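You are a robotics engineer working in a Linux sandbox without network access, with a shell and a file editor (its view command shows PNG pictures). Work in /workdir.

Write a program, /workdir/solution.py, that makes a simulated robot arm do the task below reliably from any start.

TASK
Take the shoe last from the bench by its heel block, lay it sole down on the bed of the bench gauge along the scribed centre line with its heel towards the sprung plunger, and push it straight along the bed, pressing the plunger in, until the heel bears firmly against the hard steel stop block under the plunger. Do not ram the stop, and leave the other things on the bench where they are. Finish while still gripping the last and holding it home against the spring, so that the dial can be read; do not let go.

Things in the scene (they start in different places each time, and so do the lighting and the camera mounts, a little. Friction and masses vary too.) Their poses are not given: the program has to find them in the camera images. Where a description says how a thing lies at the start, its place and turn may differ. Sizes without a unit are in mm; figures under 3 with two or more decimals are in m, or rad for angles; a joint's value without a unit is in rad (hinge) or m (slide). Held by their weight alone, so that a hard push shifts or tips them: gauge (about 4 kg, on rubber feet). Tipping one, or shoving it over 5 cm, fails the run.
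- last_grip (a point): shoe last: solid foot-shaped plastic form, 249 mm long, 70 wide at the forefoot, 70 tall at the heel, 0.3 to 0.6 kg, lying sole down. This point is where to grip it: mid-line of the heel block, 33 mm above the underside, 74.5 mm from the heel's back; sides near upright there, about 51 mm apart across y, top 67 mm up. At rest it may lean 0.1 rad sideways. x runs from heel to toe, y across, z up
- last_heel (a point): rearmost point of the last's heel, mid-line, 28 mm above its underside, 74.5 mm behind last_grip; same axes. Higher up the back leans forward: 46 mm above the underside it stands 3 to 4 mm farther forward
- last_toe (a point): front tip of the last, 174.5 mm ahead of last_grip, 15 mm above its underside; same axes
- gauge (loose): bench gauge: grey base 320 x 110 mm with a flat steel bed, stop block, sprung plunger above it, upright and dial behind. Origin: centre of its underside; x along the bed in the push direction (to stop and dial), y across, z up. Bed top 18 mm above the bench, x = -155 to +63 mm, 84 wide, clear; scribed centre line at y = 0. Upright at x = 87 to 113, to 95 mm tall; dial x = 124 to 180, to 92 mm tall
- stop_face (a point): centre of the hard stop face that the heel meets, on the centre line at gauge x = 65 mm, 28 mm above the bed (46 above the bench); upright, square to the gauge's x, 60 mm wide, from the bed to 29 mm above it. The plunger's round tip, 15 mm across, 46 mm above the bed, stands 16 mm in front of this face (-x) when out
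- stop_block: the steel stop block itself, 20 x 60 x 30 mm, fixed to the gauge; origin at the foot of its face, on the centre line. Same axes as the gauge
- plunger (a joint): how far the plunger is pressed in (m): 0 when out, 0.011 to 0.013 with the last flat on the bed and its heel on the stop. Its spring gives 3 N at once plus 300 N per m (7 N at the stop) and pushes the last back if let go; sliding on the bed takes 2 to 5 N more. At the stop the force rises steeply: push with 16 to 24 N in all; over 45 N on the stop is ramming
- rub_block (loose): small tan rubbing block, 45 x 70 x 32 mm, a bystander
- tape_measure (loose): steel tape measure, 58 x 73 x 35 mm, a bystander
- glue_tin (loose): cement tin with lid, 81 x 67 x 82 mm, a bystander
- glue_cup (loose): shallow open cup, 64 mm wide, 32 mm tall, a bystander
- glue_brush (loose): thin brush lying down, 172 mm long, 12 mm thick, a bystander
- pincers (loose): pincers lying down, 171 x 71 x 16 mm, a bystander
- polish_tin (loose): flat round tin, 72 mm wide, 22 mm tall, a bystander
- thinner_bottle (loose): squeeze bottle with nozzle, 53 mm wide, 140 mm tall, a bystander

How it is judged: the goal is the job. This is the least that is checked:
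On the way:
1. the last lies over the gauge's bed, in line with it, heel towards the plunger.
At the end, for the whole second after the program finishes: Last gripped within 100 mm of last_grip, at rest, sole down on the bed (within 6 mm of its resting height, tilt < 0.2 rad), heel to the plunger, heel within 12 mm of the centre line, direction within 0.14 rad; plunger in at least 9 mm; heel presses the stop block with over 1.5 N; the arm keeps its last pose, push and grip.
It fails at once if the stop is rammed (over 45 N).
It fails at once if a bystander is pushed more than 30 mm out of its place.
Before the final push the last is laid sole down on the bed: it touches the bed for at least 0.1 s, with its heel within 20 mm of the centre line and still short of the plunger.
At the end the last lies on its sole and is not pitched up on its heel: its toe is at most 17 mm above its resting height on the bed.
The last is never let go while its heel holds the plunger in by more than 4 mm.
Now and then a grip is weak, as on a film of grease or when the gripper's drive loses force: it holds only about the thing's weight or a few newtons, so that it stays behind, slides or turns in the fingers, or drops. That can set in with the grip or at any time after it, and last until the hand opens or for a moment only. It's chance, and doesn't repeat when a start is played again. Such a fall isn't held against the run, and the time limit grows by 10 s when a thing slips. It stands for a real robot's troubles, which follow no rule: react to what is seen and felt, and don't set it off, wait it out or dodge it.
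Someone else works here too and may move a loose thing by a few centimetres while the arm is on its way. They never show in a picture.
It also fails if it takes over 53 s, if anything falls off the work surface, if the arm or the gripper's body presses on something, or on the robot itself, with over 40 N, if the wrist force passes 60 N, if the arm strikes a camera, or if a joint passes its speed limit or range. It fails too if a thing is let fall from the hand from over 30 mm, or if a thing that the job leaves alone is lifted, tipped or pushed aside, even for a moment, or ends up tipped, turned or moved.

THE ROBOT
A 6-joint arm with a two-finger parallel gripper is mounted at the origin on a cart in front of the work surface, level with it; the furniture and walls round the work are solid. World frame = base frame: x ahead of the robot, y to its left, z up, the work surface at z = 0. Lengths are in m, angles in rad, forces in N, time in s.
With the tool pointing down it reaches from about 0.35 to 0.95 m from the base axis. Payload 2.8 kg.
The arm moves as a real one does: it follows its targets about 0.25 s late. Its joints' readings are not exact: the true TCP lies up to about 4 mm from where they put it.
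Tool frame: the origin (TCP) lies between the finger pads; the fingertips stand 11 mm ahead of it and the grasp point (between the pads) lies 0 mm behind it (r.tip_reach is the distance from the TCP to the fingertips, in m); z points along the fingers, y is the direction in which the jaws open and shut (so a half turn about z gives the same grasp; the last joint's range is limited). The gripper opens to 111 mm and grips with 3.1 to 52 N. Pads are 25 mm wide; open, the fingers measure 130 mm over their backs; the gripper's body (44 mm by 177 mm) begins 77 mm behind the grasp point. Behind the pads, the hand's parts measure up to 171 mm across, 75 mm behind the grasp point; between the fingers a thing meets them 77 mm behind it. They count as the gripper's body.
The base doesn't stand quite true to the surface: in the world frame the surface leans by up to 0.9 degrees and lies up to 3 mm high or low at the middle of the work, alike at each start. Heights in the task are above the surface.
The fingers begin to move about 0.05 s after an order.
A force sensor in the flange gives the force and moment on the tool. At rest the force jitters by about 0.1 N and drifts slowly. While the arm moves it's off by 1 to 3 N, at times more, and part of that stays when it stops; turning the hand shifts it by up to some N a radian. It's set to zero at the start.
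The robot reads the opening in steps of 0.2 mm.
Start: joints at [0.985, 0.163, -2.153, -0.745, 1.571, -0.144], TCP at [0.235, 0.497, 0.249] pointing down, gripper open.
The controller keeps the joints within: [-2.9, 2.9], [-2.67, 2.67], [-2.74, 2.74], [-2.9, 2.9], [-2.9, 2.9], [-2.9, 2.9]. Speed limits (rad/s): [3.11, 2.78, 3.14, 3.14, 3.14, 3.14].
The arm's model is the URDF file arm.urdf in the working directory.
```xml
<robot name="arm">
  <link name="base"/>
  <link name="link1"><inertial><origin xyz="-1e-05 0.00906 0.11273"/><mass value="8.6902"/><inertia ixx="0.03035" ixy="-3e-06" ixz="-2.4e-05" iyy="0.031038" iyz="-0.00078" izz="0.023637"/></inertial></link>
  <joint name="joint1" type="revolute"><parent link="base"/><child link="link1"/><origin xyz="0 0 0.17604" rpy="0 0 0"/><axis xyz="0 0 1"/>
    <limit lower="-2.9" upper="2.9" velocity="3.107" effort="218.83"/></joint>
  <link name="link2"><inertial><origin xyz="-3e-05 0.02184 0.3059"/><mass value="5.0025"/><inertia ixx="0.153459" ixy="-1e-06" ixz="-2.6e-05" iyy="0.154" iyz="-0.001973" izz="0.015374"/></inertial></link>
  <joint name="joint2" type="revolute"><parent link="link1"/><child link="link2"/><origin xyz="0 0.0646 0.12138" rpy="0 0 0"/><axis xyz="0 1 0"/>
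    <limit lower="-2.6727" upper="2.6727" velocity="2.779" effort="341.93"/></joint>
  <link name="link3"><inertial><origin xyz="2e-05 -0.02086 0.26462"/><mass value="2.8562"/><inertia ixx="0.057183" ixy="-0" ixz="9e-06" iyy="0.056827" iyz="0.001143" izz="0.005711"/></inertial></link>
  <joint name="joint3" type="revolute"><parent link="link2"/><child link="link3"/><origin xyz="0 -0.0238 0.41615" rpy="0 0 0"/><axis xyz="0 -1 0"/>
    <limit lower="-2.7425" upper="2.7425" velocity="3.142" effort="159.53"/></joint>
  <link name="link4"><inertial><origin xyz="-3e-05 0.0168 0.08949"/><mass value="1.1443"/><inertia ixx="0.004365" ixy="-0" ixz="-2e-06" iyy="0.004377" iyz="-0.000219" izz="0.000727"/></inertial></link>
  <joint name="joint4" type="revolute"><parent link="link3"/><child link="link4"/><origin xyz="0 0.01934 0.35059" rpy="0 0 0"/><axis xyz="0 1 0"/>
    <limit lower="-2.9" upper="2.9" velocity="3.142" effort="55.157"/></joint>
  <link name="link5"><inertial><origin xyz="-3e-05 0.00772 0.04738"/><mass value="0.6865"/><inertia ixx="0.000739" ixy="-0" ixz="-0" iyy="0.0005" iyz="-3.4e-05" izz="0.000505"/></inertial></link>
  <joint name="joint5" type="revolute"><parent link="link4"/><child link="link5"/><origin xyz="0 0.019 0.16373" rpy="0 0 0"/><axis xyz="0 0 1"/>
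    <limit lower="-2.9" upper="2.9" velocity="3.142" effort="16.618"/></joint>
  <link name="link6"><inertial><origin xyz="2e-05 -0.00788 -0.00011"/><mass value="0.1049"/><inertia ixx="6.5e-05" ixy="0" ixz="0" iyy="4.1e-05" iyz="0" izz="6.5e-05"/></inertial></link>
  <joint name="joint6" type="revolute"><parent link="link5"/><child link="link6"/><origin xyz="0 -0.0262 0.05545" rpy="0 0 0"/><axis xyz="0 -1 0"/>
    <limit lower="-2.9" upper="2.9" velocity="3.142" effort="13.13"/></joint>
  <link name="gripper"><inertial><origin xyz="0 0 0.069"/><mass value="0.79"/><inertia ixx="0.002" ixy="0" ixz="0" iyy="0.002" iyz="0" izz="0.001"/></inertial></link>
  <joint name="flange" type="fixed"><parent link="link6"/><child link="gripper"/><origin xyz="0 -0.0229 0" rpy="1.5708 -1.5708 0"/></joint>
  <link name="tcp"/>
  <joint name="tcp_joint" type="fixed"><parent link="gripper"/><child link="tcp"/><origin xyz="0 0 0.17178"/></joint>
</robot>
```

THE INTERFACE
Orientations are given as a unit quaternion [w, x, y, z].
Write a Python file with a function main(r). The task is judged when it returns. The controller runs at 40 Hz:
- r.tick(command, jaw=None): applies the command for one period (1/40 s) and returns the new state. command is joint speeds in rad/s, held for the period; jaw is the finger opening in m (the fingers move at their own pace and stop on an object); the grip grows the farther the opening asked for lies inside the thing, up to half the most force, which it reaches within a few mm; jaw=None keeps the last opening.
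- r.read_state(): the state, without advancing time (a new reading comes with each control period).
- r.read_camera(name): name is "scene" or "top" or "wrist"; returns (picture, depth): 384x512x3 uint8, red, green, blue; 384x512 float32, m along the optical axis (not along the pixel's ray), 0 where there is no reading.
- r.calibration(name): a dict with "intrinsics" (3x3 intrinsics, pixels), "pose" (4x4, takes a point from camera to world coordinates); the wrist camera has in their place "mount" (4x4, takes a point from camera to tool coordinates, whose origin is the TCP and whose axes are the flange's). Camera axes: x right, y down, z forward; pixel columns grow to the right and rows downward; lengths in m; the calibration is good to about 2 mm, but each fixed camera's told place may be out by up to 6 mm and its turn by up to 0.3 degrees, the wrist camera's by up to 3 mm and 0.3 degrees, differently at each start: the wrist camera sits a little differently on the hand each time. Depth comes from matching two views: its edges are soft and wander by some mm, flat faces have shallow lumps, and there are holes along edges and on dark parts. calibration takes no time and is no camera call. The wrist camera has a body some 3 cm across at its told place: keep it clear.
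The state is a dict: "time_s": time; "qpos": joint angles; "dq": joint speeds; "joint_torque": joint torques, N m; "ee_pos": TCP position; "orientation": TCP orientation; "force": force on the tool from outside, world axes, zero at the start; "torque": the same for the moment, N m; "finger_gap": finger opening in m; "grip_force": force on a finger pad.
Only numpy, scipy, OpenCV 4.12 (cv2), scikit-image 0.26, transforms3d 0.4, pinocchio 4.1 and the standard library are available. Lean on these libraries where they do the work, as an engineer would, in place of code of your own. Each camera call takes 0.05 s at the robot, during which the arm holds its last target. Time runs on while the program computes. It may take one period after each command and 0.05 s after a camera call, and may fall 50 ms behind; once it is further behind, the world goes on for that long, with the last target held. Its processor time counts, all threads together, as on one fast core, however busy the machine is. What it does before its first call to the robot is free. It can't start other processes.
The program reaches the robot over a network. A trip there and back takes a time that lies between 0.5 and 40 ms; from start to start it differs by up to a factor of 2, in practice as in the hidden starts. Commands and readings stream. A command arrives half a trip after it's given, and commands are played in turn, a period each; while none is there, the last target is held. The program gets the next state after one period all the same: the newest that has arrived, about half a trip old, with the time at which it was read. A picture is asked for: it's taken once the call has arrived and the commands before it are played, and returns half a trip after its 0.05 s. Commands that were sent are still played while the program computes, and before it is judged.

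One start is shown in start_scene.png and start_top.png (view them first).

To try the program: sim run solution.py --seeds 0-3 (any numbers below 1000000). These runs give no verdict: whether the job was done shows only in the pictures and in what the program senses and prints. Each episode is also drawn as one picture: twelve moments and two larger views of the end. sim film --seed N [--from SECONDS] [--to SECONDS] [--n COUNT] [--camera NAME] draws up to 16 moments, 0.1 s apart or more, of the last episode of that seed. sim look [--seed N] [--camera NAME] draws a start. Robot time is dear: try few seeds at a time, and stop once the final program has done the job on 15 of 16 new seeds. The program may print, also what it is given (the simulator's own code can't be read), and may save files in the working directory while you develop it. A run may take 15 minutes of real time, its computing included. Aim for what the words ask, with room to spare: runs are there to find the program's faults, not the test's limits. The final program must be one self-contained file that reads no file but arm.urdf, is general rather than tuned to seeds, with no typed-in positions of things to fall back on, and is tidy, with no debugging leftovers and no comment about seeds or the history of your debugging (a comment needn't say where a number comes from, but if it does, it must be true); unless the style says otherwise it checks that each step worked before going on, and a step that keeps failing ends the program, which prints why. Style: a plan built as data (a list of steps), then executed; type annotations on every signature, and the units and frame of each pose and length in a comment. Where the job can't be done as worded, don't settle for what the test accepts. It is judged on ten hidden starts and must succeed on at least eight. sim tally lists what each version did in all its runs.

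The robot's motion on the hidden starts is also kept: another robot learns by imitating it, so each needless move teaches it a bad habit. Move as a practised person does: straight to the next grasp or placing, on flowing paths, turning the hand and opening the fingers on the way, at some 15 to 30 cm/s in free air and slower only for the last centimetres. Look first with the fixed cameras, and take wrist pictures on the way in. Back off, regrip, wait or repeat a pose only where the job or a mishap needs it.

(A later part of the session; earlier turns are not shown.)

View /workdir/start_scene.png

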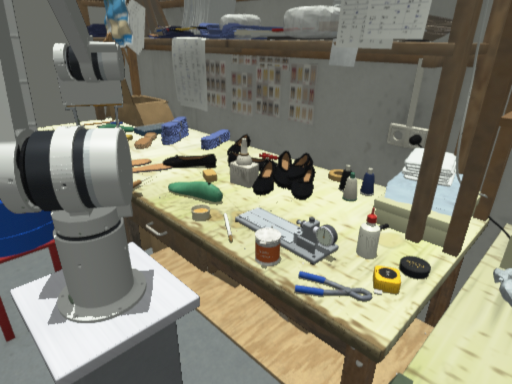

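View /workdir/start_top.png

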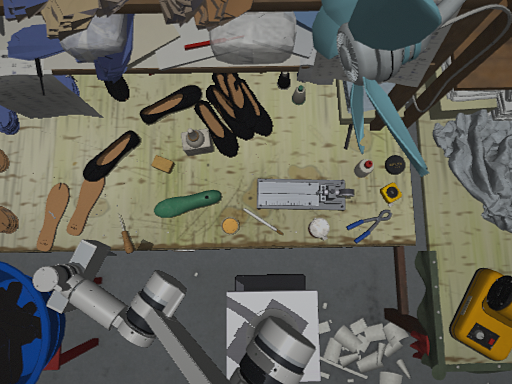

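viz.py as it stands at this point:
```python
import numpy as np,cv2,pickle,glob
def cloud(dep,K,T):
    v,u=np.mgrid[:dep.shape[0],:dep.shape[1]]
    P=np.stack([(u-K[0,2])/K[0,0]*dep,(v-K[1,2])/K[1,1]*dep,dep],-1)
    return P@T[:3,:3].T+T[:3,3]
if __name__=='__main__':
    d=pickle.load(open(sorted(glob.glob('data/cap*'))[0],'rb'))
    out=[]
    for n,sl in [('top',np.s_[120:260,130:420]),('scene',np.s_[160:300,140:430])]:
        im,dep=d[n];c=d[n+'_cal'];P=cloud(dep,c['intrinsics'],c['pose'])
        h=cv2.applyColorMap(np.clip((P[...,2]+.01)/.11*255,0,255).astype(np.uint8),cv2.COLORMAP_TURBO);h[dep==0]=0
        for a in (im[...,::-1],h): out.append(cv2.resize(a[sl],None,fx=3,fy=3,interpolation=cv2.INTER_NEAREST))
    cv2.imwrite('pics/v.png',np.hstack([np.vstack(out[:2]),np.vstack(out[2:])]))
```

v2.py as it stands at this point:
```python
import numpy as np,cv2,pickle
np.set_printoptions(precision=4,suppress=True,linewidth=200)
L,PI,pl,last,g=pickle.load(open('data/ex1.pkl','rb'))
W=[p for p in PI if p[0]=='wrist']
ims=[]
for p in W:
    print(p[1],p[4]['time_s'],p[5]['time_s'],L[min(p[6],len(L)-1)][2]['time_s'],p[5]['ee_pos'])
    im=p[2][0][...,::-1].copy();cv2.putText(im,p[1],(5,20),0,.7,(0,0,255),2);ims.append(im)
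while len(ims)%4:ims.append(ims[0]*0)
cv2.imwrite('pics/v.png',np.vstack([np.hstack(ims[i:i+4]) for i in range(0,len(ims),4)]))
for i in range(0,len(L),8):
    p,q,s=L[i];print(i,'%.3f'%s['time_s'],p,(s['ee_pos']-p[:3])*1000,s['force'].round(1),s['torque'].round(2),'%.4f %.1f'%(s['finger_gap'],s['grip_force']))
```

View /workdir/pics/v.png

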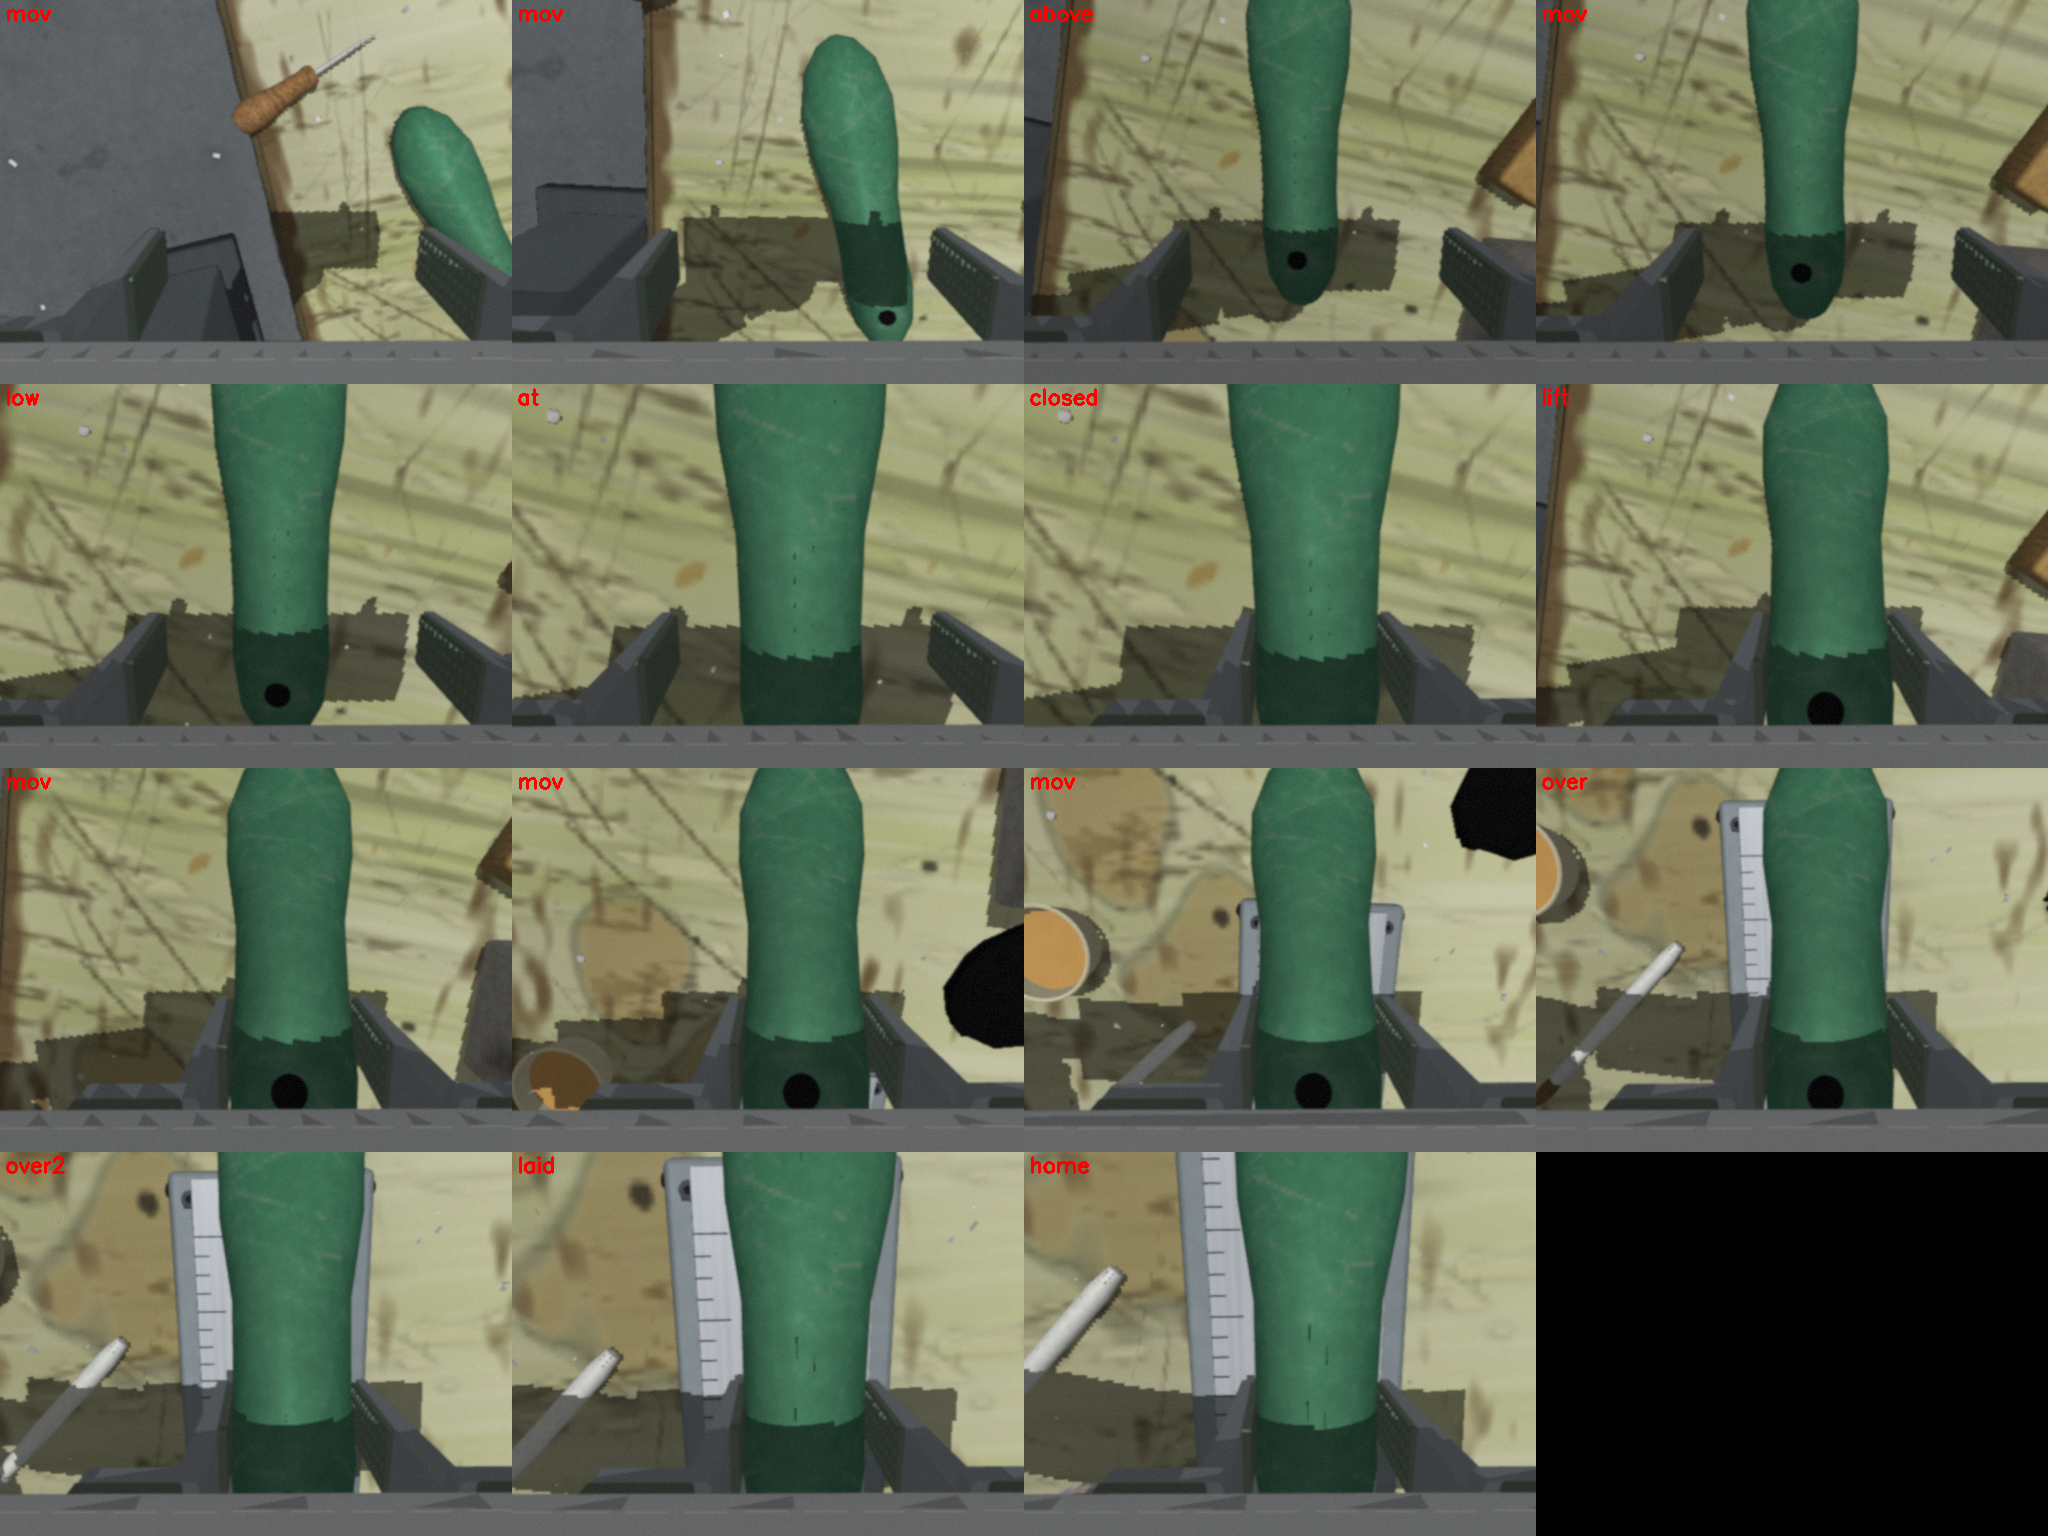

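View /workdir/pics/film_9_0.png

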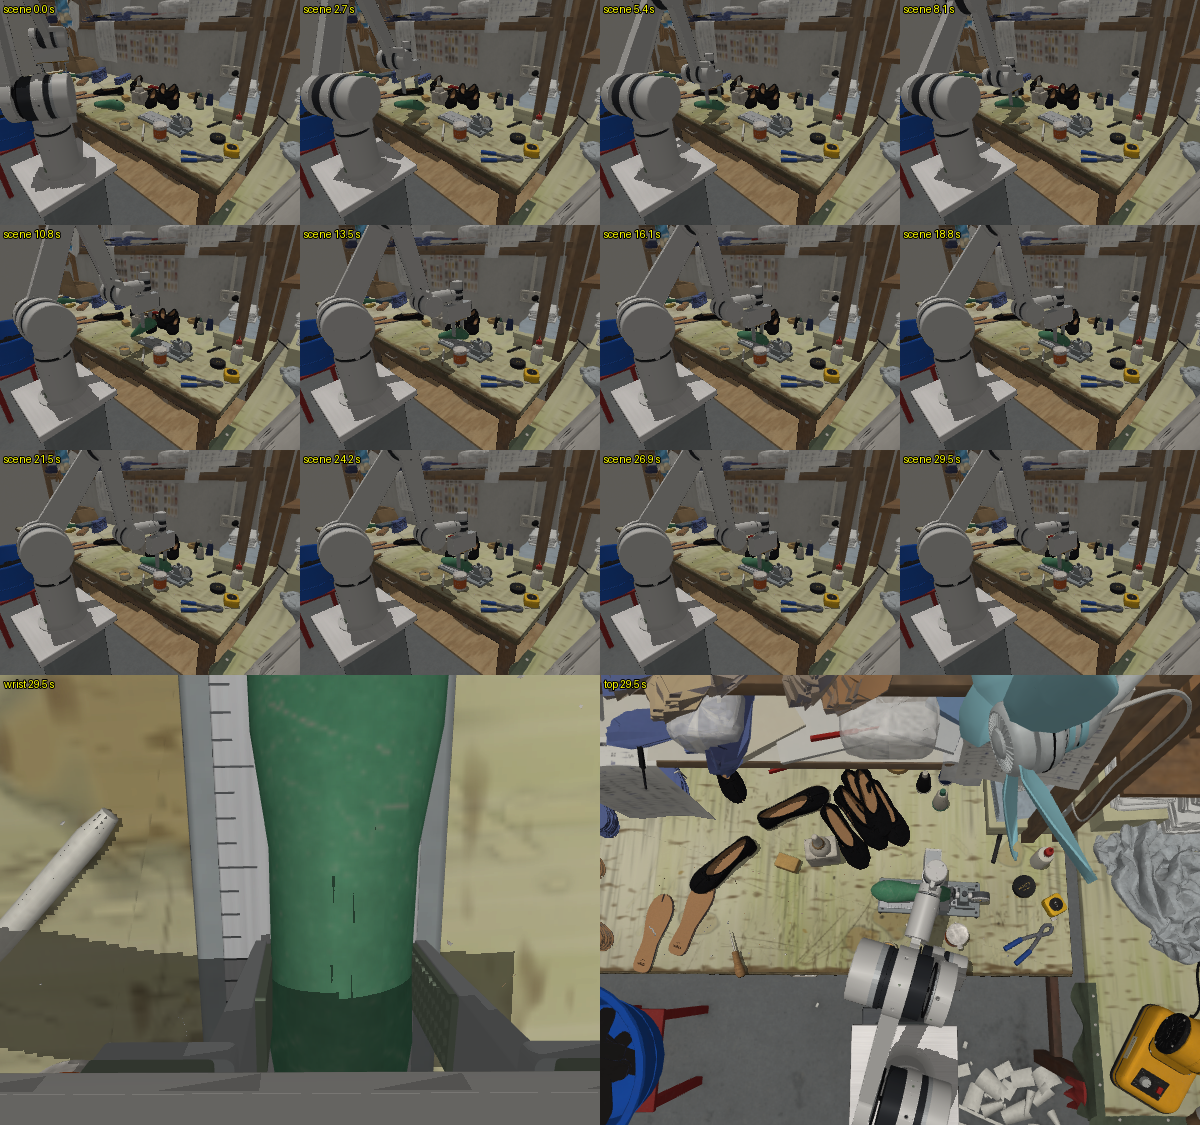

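```bash
cd /workdir; cat > v3.py <<'E'
import numpy as np,cv2,pickle
from viz import cloud
from scipy.spatial.transform import Rotation as Ro
np.set_printoptions(precision=4,suppress=True,linewidth=200)
L,PI,pl,last,g=pickle.load(open('data/ex1.pkl','rb'))
for i in list(range(218,236))+list(range(264,300))+list(range(424,440))+list(range(566,584)):
    p,q,s=L[i];R=Ro.from_quat(s['orientation'],scalar_first=True).as_matrix()
    print(i,'%.3f'%s['time_s'],'%.4f'%p[2],s['ee_pos'],(R.T@s['force']).round(1),(R.T@s['torque']).round(2),'%.4f %.1f'%(s['finger_gap'],s['grip_force']))
W=[p for p in PI if p[0]=='wrist']
out=[]
for k in (1,2,4,6,7,11,12,13):
    p=W[k];im,dep=p[2];P=cloud(dep,p[3]['intrinsics'],p[3]['mount'])
    hsv=cv2.cvtColor(im,cv2.COLOR_RGB2HSV);m=(hsv[...,0]>60)&(hsv[...,0]<90)&(hsv[...,1]>70)&(dep>0)
    Q=P[m];c=np.zeros((384,512,3),np.uint8)
    for a,b in ((Q[:,2],100),(Q[:,1],280)):
        c[np.clip(a*1500+b,0,383).astype(int),np.clip(Q[:,0]*1500+170,0,511).astype(int)]=255
    c[100]=c[280]=(0,0,255);c[:,170]=(0,0,255)
    cv2.putText(c,p[1],(5,20),0,.7,(0,0,255),2);out.append(c)
for k in (2,6,11,13):
    dep=W[k][2][1];h=cv2.applyColorMap(np.clip((dep-.1)/.25*255,0,255).astype(np.uint8),cv2.COLORMAP_TURBO);h[dep==0]=0;out.append(h)
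cv2.imwrite('pics/v.png',np.vstack([np.hstack(out[i:i+4]) for i in range(0,12,4)]))
E
python v3.py
```

View /workdir/pics/v.png

```text
218 6.600 0.0350 [0.4904 0.3055 0.0356] [ 0.5 -3.4  0. ] [ 0.11  0.02 -0.  ] 0.0906 0.0
219 6.625 0.0350 [0.4904 0.3055 0.0356] [ 0.7 -3.7  0. ] [0.12 0.02 0.  ] 0.0876 0.0
220 6.650 0.0350 [0.4904 0.3055 0.0356] [ 0.6 -3.5  0.3] [ 0.12  0.02 -0.01] 0.0845 0.0
221 6.675 0.0350 [0.4904 0.3055 0.0356] [ 0.7 -3.5 -0. ] [ 0.12  0.02 -0.  ] 0.0814 0.0
222 6.700 0.0350 [0.4904 0.3055 0.0356] [ 0.7 -3.4  0.1] [ 0.11  0.03 -0.  ] 0.0783 0.0
223 6.725 0.0350 [0.4904 0.3055 0.0356] [ 0.5 -3.3  0. ] [0.12 0.03 0.  ] 0.0752 0.0
224 6.750 0.0350 [0.4904 0.3055 0.0355] [ 0.7 -3.3 -0.1] [ 0.12  0.02 -0.  ] 0.0722 0.0
225 6.775 0.0350 [0.4904 0.3055 0.0355] [ 0.5 -3.5  0.1] [ 0.12  0.02 -0.01] 0.0691 0.0
226 6.800 0.0350 [0.4904 0.3055 0.0355] [ 0.7 -3.5 -0.1] [ 0.12  0.02 -0.01] 0.0660 0.0
227 6.825 0.0350 [0.4904 0.3055 0.0355] [ 0.7 -3.3  0. ] [ 0.12  0.02 -0.01] 0.0629 0.0
228 6.850 0.0350 [0.4904 0.3055 0.0355] [ 0.6 -3.3  0. ] [0.12 0.02 0.  ] 0.0599 0.0
229 6.875 0.0350 [0.4904 0.3055 0.0355] [ 0.6 -3.6  0.2] [ 0.12  0.02 -0.  ] 0.0569 0.0
230 6.900 0.0350 [0.4904 0.3055 0.0355] [-0.7 -6.  -0.6] [ 0.47 -0.16 -0.03] 0.0539 0.6
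231 6.925 0.0350 [0.4905 0.3056 0.0356] [ 2.4 -3.1  0.4] [0.12 0.29 0.1 ] 0.0513 25.9
232 6.950 0.0350 [0.4905 0.3056 0.0356] [ 1.2 -3.2  0.2] [0.02 0.14 0.01] 0.0513 25.7
233 6.975 0.0350 [0.4904 0.3056 0.0356] [ 1.3 -3.2  0.1] [0.03 0.13 0.01] 0.0513 25.7
234 7.000 0.0350 [0.4905 0.3056 0.0356] [ 1.3 -3.2  0.3] [0.02 0.1  0.01] 0.0513 25.7
235 7.025 0.0350 [0.4905 0.3056 0.0356] [ 1.1 -3.1  0.4] [0.03 0.12 0.  ] 0.0513 25.7
264 7.817 0.0468 [0.4905 0.3056 0.0356] [ 1.3 -3.1  0.3] [0.03 0.12 0.01] 0.0513 25.7
265 7.842 0.0503 [0.4905 0.3056 0.0356] [ 1.1 -3.1  0.3] [0.03 0.11 0.02] 0.0513 25.7
266 7.867 0.0542 [0.4905 0.3056 0.0356] [ 1.1 -3.2  0.4] [0.03 0.12 0.01] 0.0513 25.7
267 7.892 0.0584 [0.4905 0.3056 0.0356] [ 1.2 -2.9  1.1] [-0.01  0.14  0.02] 0.0513 25.6
268 7.917 0.0629 [0.4905 0.3056 0.0358] [ 1.8 -3.7  3.1] [ 0.16  0.12 -0.01] 0.0513 25.6
269 7.942 0.0676 [0.4904 0.3055 0.0362] [ 0.9 -2.9  3.6] [-0.02  0.01  0.05] 0.0513 25.6
270 7.967 0.0725 [0.4901 0.3054 0.0367] [ 0.6 -3.8  4.7] [ 0.1  -0.03  0.01] 0.0513 25.6
271 7.992 0.0775 [0.4898 0.3053 0.0378] [ 0.2 -4.5  6. ] [ 0.14 -0.12 -0.01] 0.0513 25.6
272 8.017 0.0825 [0.4897 0.3052 0.0395] [-0.1 -4.4  6.4] [ 0.24 -0.21 -0.06] 0.0513 25.6
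273 8.042 0.0874 [0.4898 0.3053 0.0421] [ 0.8 -3.7  6.9] [ 0.15 -0.17 -0.01] 0.0513 25.6
274 8.067 0.0921 [0.4902 0.3054 0.0453] [ 1.3 -4.2  6.4] [ 0.16 -0.19 -0.02] 0.0511 25.7
275 8.092 0.0966 [0.4908 0.3057 0.0492] [ 1.4 -3.9  5.4] [ 0.18 -0.11 -0.04] 0.0511 25.8
276 8.117 0.1008 [0.4913 0.3059 0.0534] [ 0.8 -3.9  5.3] [ 0.09 -0.16 -0.  ] 0.0511 25.9
277 8.142 0.1047 [0.4919 0.3062 0.0579] [ 0.5 -4.3  5.1] [ 0.12 -0.14 -0.02] 0.0511 26.0
278 8.167 0.1082 [0.4923 0.3064 0.0625] [ 0.8 -4.5  4.9] [ 0.11 -0.12 -0.  ] 0.0511 26.0
279 8.192 0.1112 [0.4927 0.3065 0.0672] [ 1.3 -3.2  5.1] [ 0.07 -0.11 -0.01] 0.0511 26.0
280 8.217 0.1138 [0.493  0.3067 0.072 ] [ 1.4 -4.   4.6] [ 0.11 -0.09  0.  ] 0.0511 26.0
281 8.242 0.1159 [0.4932 0.3068 0.0768] [ 0.6 -3.3  4.4] [ 0.11 -0.1  -0.01] 0.0510 26.0
282 8.267 0.1175 [0.4934 0.3068 0.0815] [ 0.7 -3.2  4.8] [ 0.13 -0.09 -0.01] 0.0510 26.0
283 8.292 0.1186 [0.4934 0.3069 0.0861] [ 0.2 -2.8  4.8] [ 0.12 -0.1  -0.01] 0.0510 26.0
284 8.317 0.1194 [0.4934 0.3069 0.0905] [ 0.2 -3.6  4.2] [ 0.11 -0.1  -0.  ] 0.0510 26.0
285 8.342 0.1198 [0.4934 0.3069 0.0947] [ 0.1 -4.   3.3] [ 0.14 -0.09 -0.01] 0.0510 26.0
286 8.367 0.1200 [0.4933 0.3068 0.0986] [-0.4 -4.1  4.6] [ 0.11 -0.1  -0.01] 0.0510 26.0
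287 8.392 0.1200 [0.4932 0.3068 0.1023] [ 0.5 -3.7  3.6] [ 0.12 -0.08 -0.  ] 0.0510 26.0
288 8.417 0.1200 [0.493  0.3067 0.1056] [ 0.5 -4.   3.7] [ 0.14 -0.1   0.  ] 0.0510 26.0
289 8.442 0.1200 [0.4928 0.3066 0.1085] [ 0.3 -4.3  4. ] [ 0.16 -0.11 -0.02] 0.0510 26.0
290 8.467 0.1200 [0.4926 0.3065 0.111 ] [ 0.3 -3.8  4.1] [ 0.09 -0.11  0.  ] 0.0510 26.0
291 8.492 0.1200 [0.4924 0.3064 0.1131] [ 0.7 -3.4  3.7] [ 0.11 -0.11  0.01] 0.0510 26.0
292 8.517 0.1200 [0.4921 0.3063 0.1147] [ 0.8 -3.8  4.1] [ 0.12 -0.13  0.  ] 0.0510 26.0
293 8.542 0.1200 [0.4918 0.3062 0.116 ] [ 0.9 -3.4  4.3] [ 0.15 -0.08 -0.  ] 0.0510 26.0
294 8.567 0.1200 [0.4916 0.306  0.1169] [ 0.4 -3.2  4.5] [ 0.13 -0.1  -0.  ] 0.0510 26.0
295 8.592 0.1200 [0.4913 0.3059 0.1175] [ 0.5 -3.5  4.9] [ 0.13 -0.11  0.  ] 0.0510 26.0
296 8.617 0.1200 [0.491  0.3058 0.1179] [-0.3 -3.7  4.9] [ 0.12 -0.11 -0.01] 0.0510 26.0
297 8.642 0.1200 [0.4907 0.3057 0.1181] [ 0.1 -3.8  4.7] [ 0.12 -0.1  -0.  ] 0.0510 26.0
298 8.667 0.1200 [0.4905 0.3056 0.1181] [ 0.2 -3.8  5. ] [ 0.12 -0.1   0.01] 0.0510 26.0
299 8.692 0.1200 [0.4903 0.3055 0.1181] [ 0.5 -3.7  4.7] [ 0.11 -0.1   0.  ] 0.0510 26.0
424 12.425 0.0969 [ 0.5485 -0.0235  0.1177] [ 1.  -3.   4.2] [ 0.18  0.11 -0.01] 0.0510 26.0
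425 12.450 0.0939 [ 0.5487 -0.0236  0.1168] [ 0.7 -3.2  3. ] [ 0.22  0.13 -0.03] 0.0510 26.0
426 12.475 0.0910 [ 0.5492 -0.0236  0.1158] [ 0.9 -2.9  2.5] [ 0.21  0.15 -0.04] 0.0510 26.0
427 12.500 0.0884 [ 0.5498 -0.0238  0.1148] [ 1.1 -2.   2.3] [ 0.15  0.15 -0.03] 0.0510 26.0
428 12.525 0.0861 [ 0.5504 -0.0239  0.1134] [ 1.2 -2.6  2.3] [ 0.14  0.17 -0.03] 0.0510 26.0
429 12.550 0.0841 [ 0.5509 -0.024   0.1116] [ 1.  -2.3  1.4] [ 0.12  0.16 -0.03] 0.0510 26.0
430 12.575 0.0826 [ 0.5514 -0.0241  0.1095] [ 1.3 -2.1  1.8] [ 0.11  0.19 -0.02] 0.0510 26.0
431 12.600 0.0814 [ 0.5517 -0.0241  0.1071] [ 1.1 -1.7  1.4] [ 0.09  0.2  -0.  ] 0.0510 26.0
432 12.625 0.0806 [ 0.5519 -0.0242  0.1045] [ 0.5 -2.2  2. ] [0.02 0.18 0.03] 0.0510 26.0
433 12.650 0.0802 [ 0.5521 -0.0242  0.1017] [ 0.7 -1.8  1.6] [ 0.07  0.25 -0.01] 0.0510 26.0
434 12.675 0.0800 [ 0.5521 -0.0242  0.0988] [ 0.1 -2.4  2.1] [ 0.08  0.25 -0.  ] 0.0510 26.0
435 12.700 0.0800 [ 0.5521 -0.0242  0.0961] [-0.2 -2.1  2. ] [ 0.08  0.24 -0.  ] 0.0510 26.0
436 12.725 0.0800 [ 0.5522 -0.0242  0.0935] [ 0.3 -2.   1.8] [0.06 0.23 0.01] 0.0510 26.0
437 12.750 0.0800 [ 0.5521 -0.0242  0.0911] [ 0.1 -2.1  0.9] [-0.03  0.22  0.02] 0.0510 26.0
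438 12.775 0.0800 [ 0.5518 -0.0241  0.0888] [ 0.7 -1.3  2.5] [-0.03  0.24  0.04] 0.0510 26.0
439 12.800 0.0800 [ 0.5514 -0.0241  0.0868] [ 0.6 -1.7  2. ] [-0.03  0.23  0.04] 0.0510 26.0
566 16.175 0.0522 [ 0.5492 -0.0237  0.0552] [-0.6 -2.9 -0. ] [ 0.26  0.08 -0.07] 0.0508 25.9
567 16.200 0.0520 [ 0.5493 -0.0237  0.055 ] [-1.  -2.8  0.2] [ 0.27  0.07 -0.08] 0.0508 25.9
568 16.225 0.0517 [ 0.5493 -0.0237  0.0548] [-0.8 -2.6 -0.1] [ 0.25  0.06 -0.08] 0.0508 25.9
569 16.250 0.0515 [ 0.5493 -0.0237  0.0546] [-1.1 -2.6 -0.4] [ 0.23  0.03 -0.05] 0.0508 25.9
570 16.275 0.0512 [ 0.5494 -0.0237  0.0543] [-0.9 -3.  -1.1] [ 0.3   0.04 -0.07] 0.0508 26.0
571 16.300 0.0510 [ 0.5494 -0.0237  0.0541] [-1.2 -3.6 -2.8] [ 0.45  0.04 -0.1 ] 0.0508 26.0
572 16.325 0.0507 [ 0.5495 -0.0237  0.054 ] [-0.8 -4.3 -4.6] [ 0.53  0.06 -0.1 ] 0.0508 26.0
573 16.350 0.0507 [ 0.5497 -0.0237  0.0539] [-0.7 -4.8 -6.2] [ 0.62  0.11 -0.1 ] 0.0508 26.1
574 16.375 0.0507 [ 0.5498 -0.0238  0.0538] [-0.8 -5.3 -7.3] [ 0.68  0.13 -0.1 ] 0.0508 26.1
575 16.400 0.0507 [ 0.55   -0.0238  0.0537] [-1.  -5.5 -8.2] [ 0.7   0.06 -0.09] 0.0508 26.1
576 16.425 0.0507 [ 0.5501 -0.0238  0.0536] [-0.6 -5.7 -9.9] [ 0.8   0.11 -0.09] 0.0508 26.2
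577 16.450 0.0507 [ 0.5503 -0.0239  0.0535] [ -0.3  -5.9 -11.5] [ 0.87  0.16 -0.1 ] 0.0508 26.2
578 16.475 0.0507 [ 0.5504 -0.0239  0.0535] [  0.1  -5.9 -12.6] [ 0.9   0.15 -0.09] 0.0508 26.2
579 16.500 0.0507 [ 0.5506 -0.0239  0.0534] [  0.2  -6.1 -14.1] [ 0.97  0.18 -0.09] 0.0508 26.3
580 16.525 0.0507 [ 0.5507 -0.0239  0.0534] [  0.4  -6.4 -15.3] [ 1.02  0.21 -0.09] 0.0508 26.3
581 16.550 0.0507 [ 0.5508 -0.024   0.0534] [  0.7  -6.6 -16. ] [ 1.05  0.25 -0.09] 0.0508 26.3
582 16.575 0.0507 [ 0.5509 -0.024   0.0533] [  0.5  -6.6 -16.5] [ 1.06  0.26 -0.09] 0.0508 26.3
583 16.600 0.0507 [ 0.551  -0.024   0.0533] [  0.5  -6.7 -17.1] [ 1.08  0.29 -0.09] 0.0508 26.3
```

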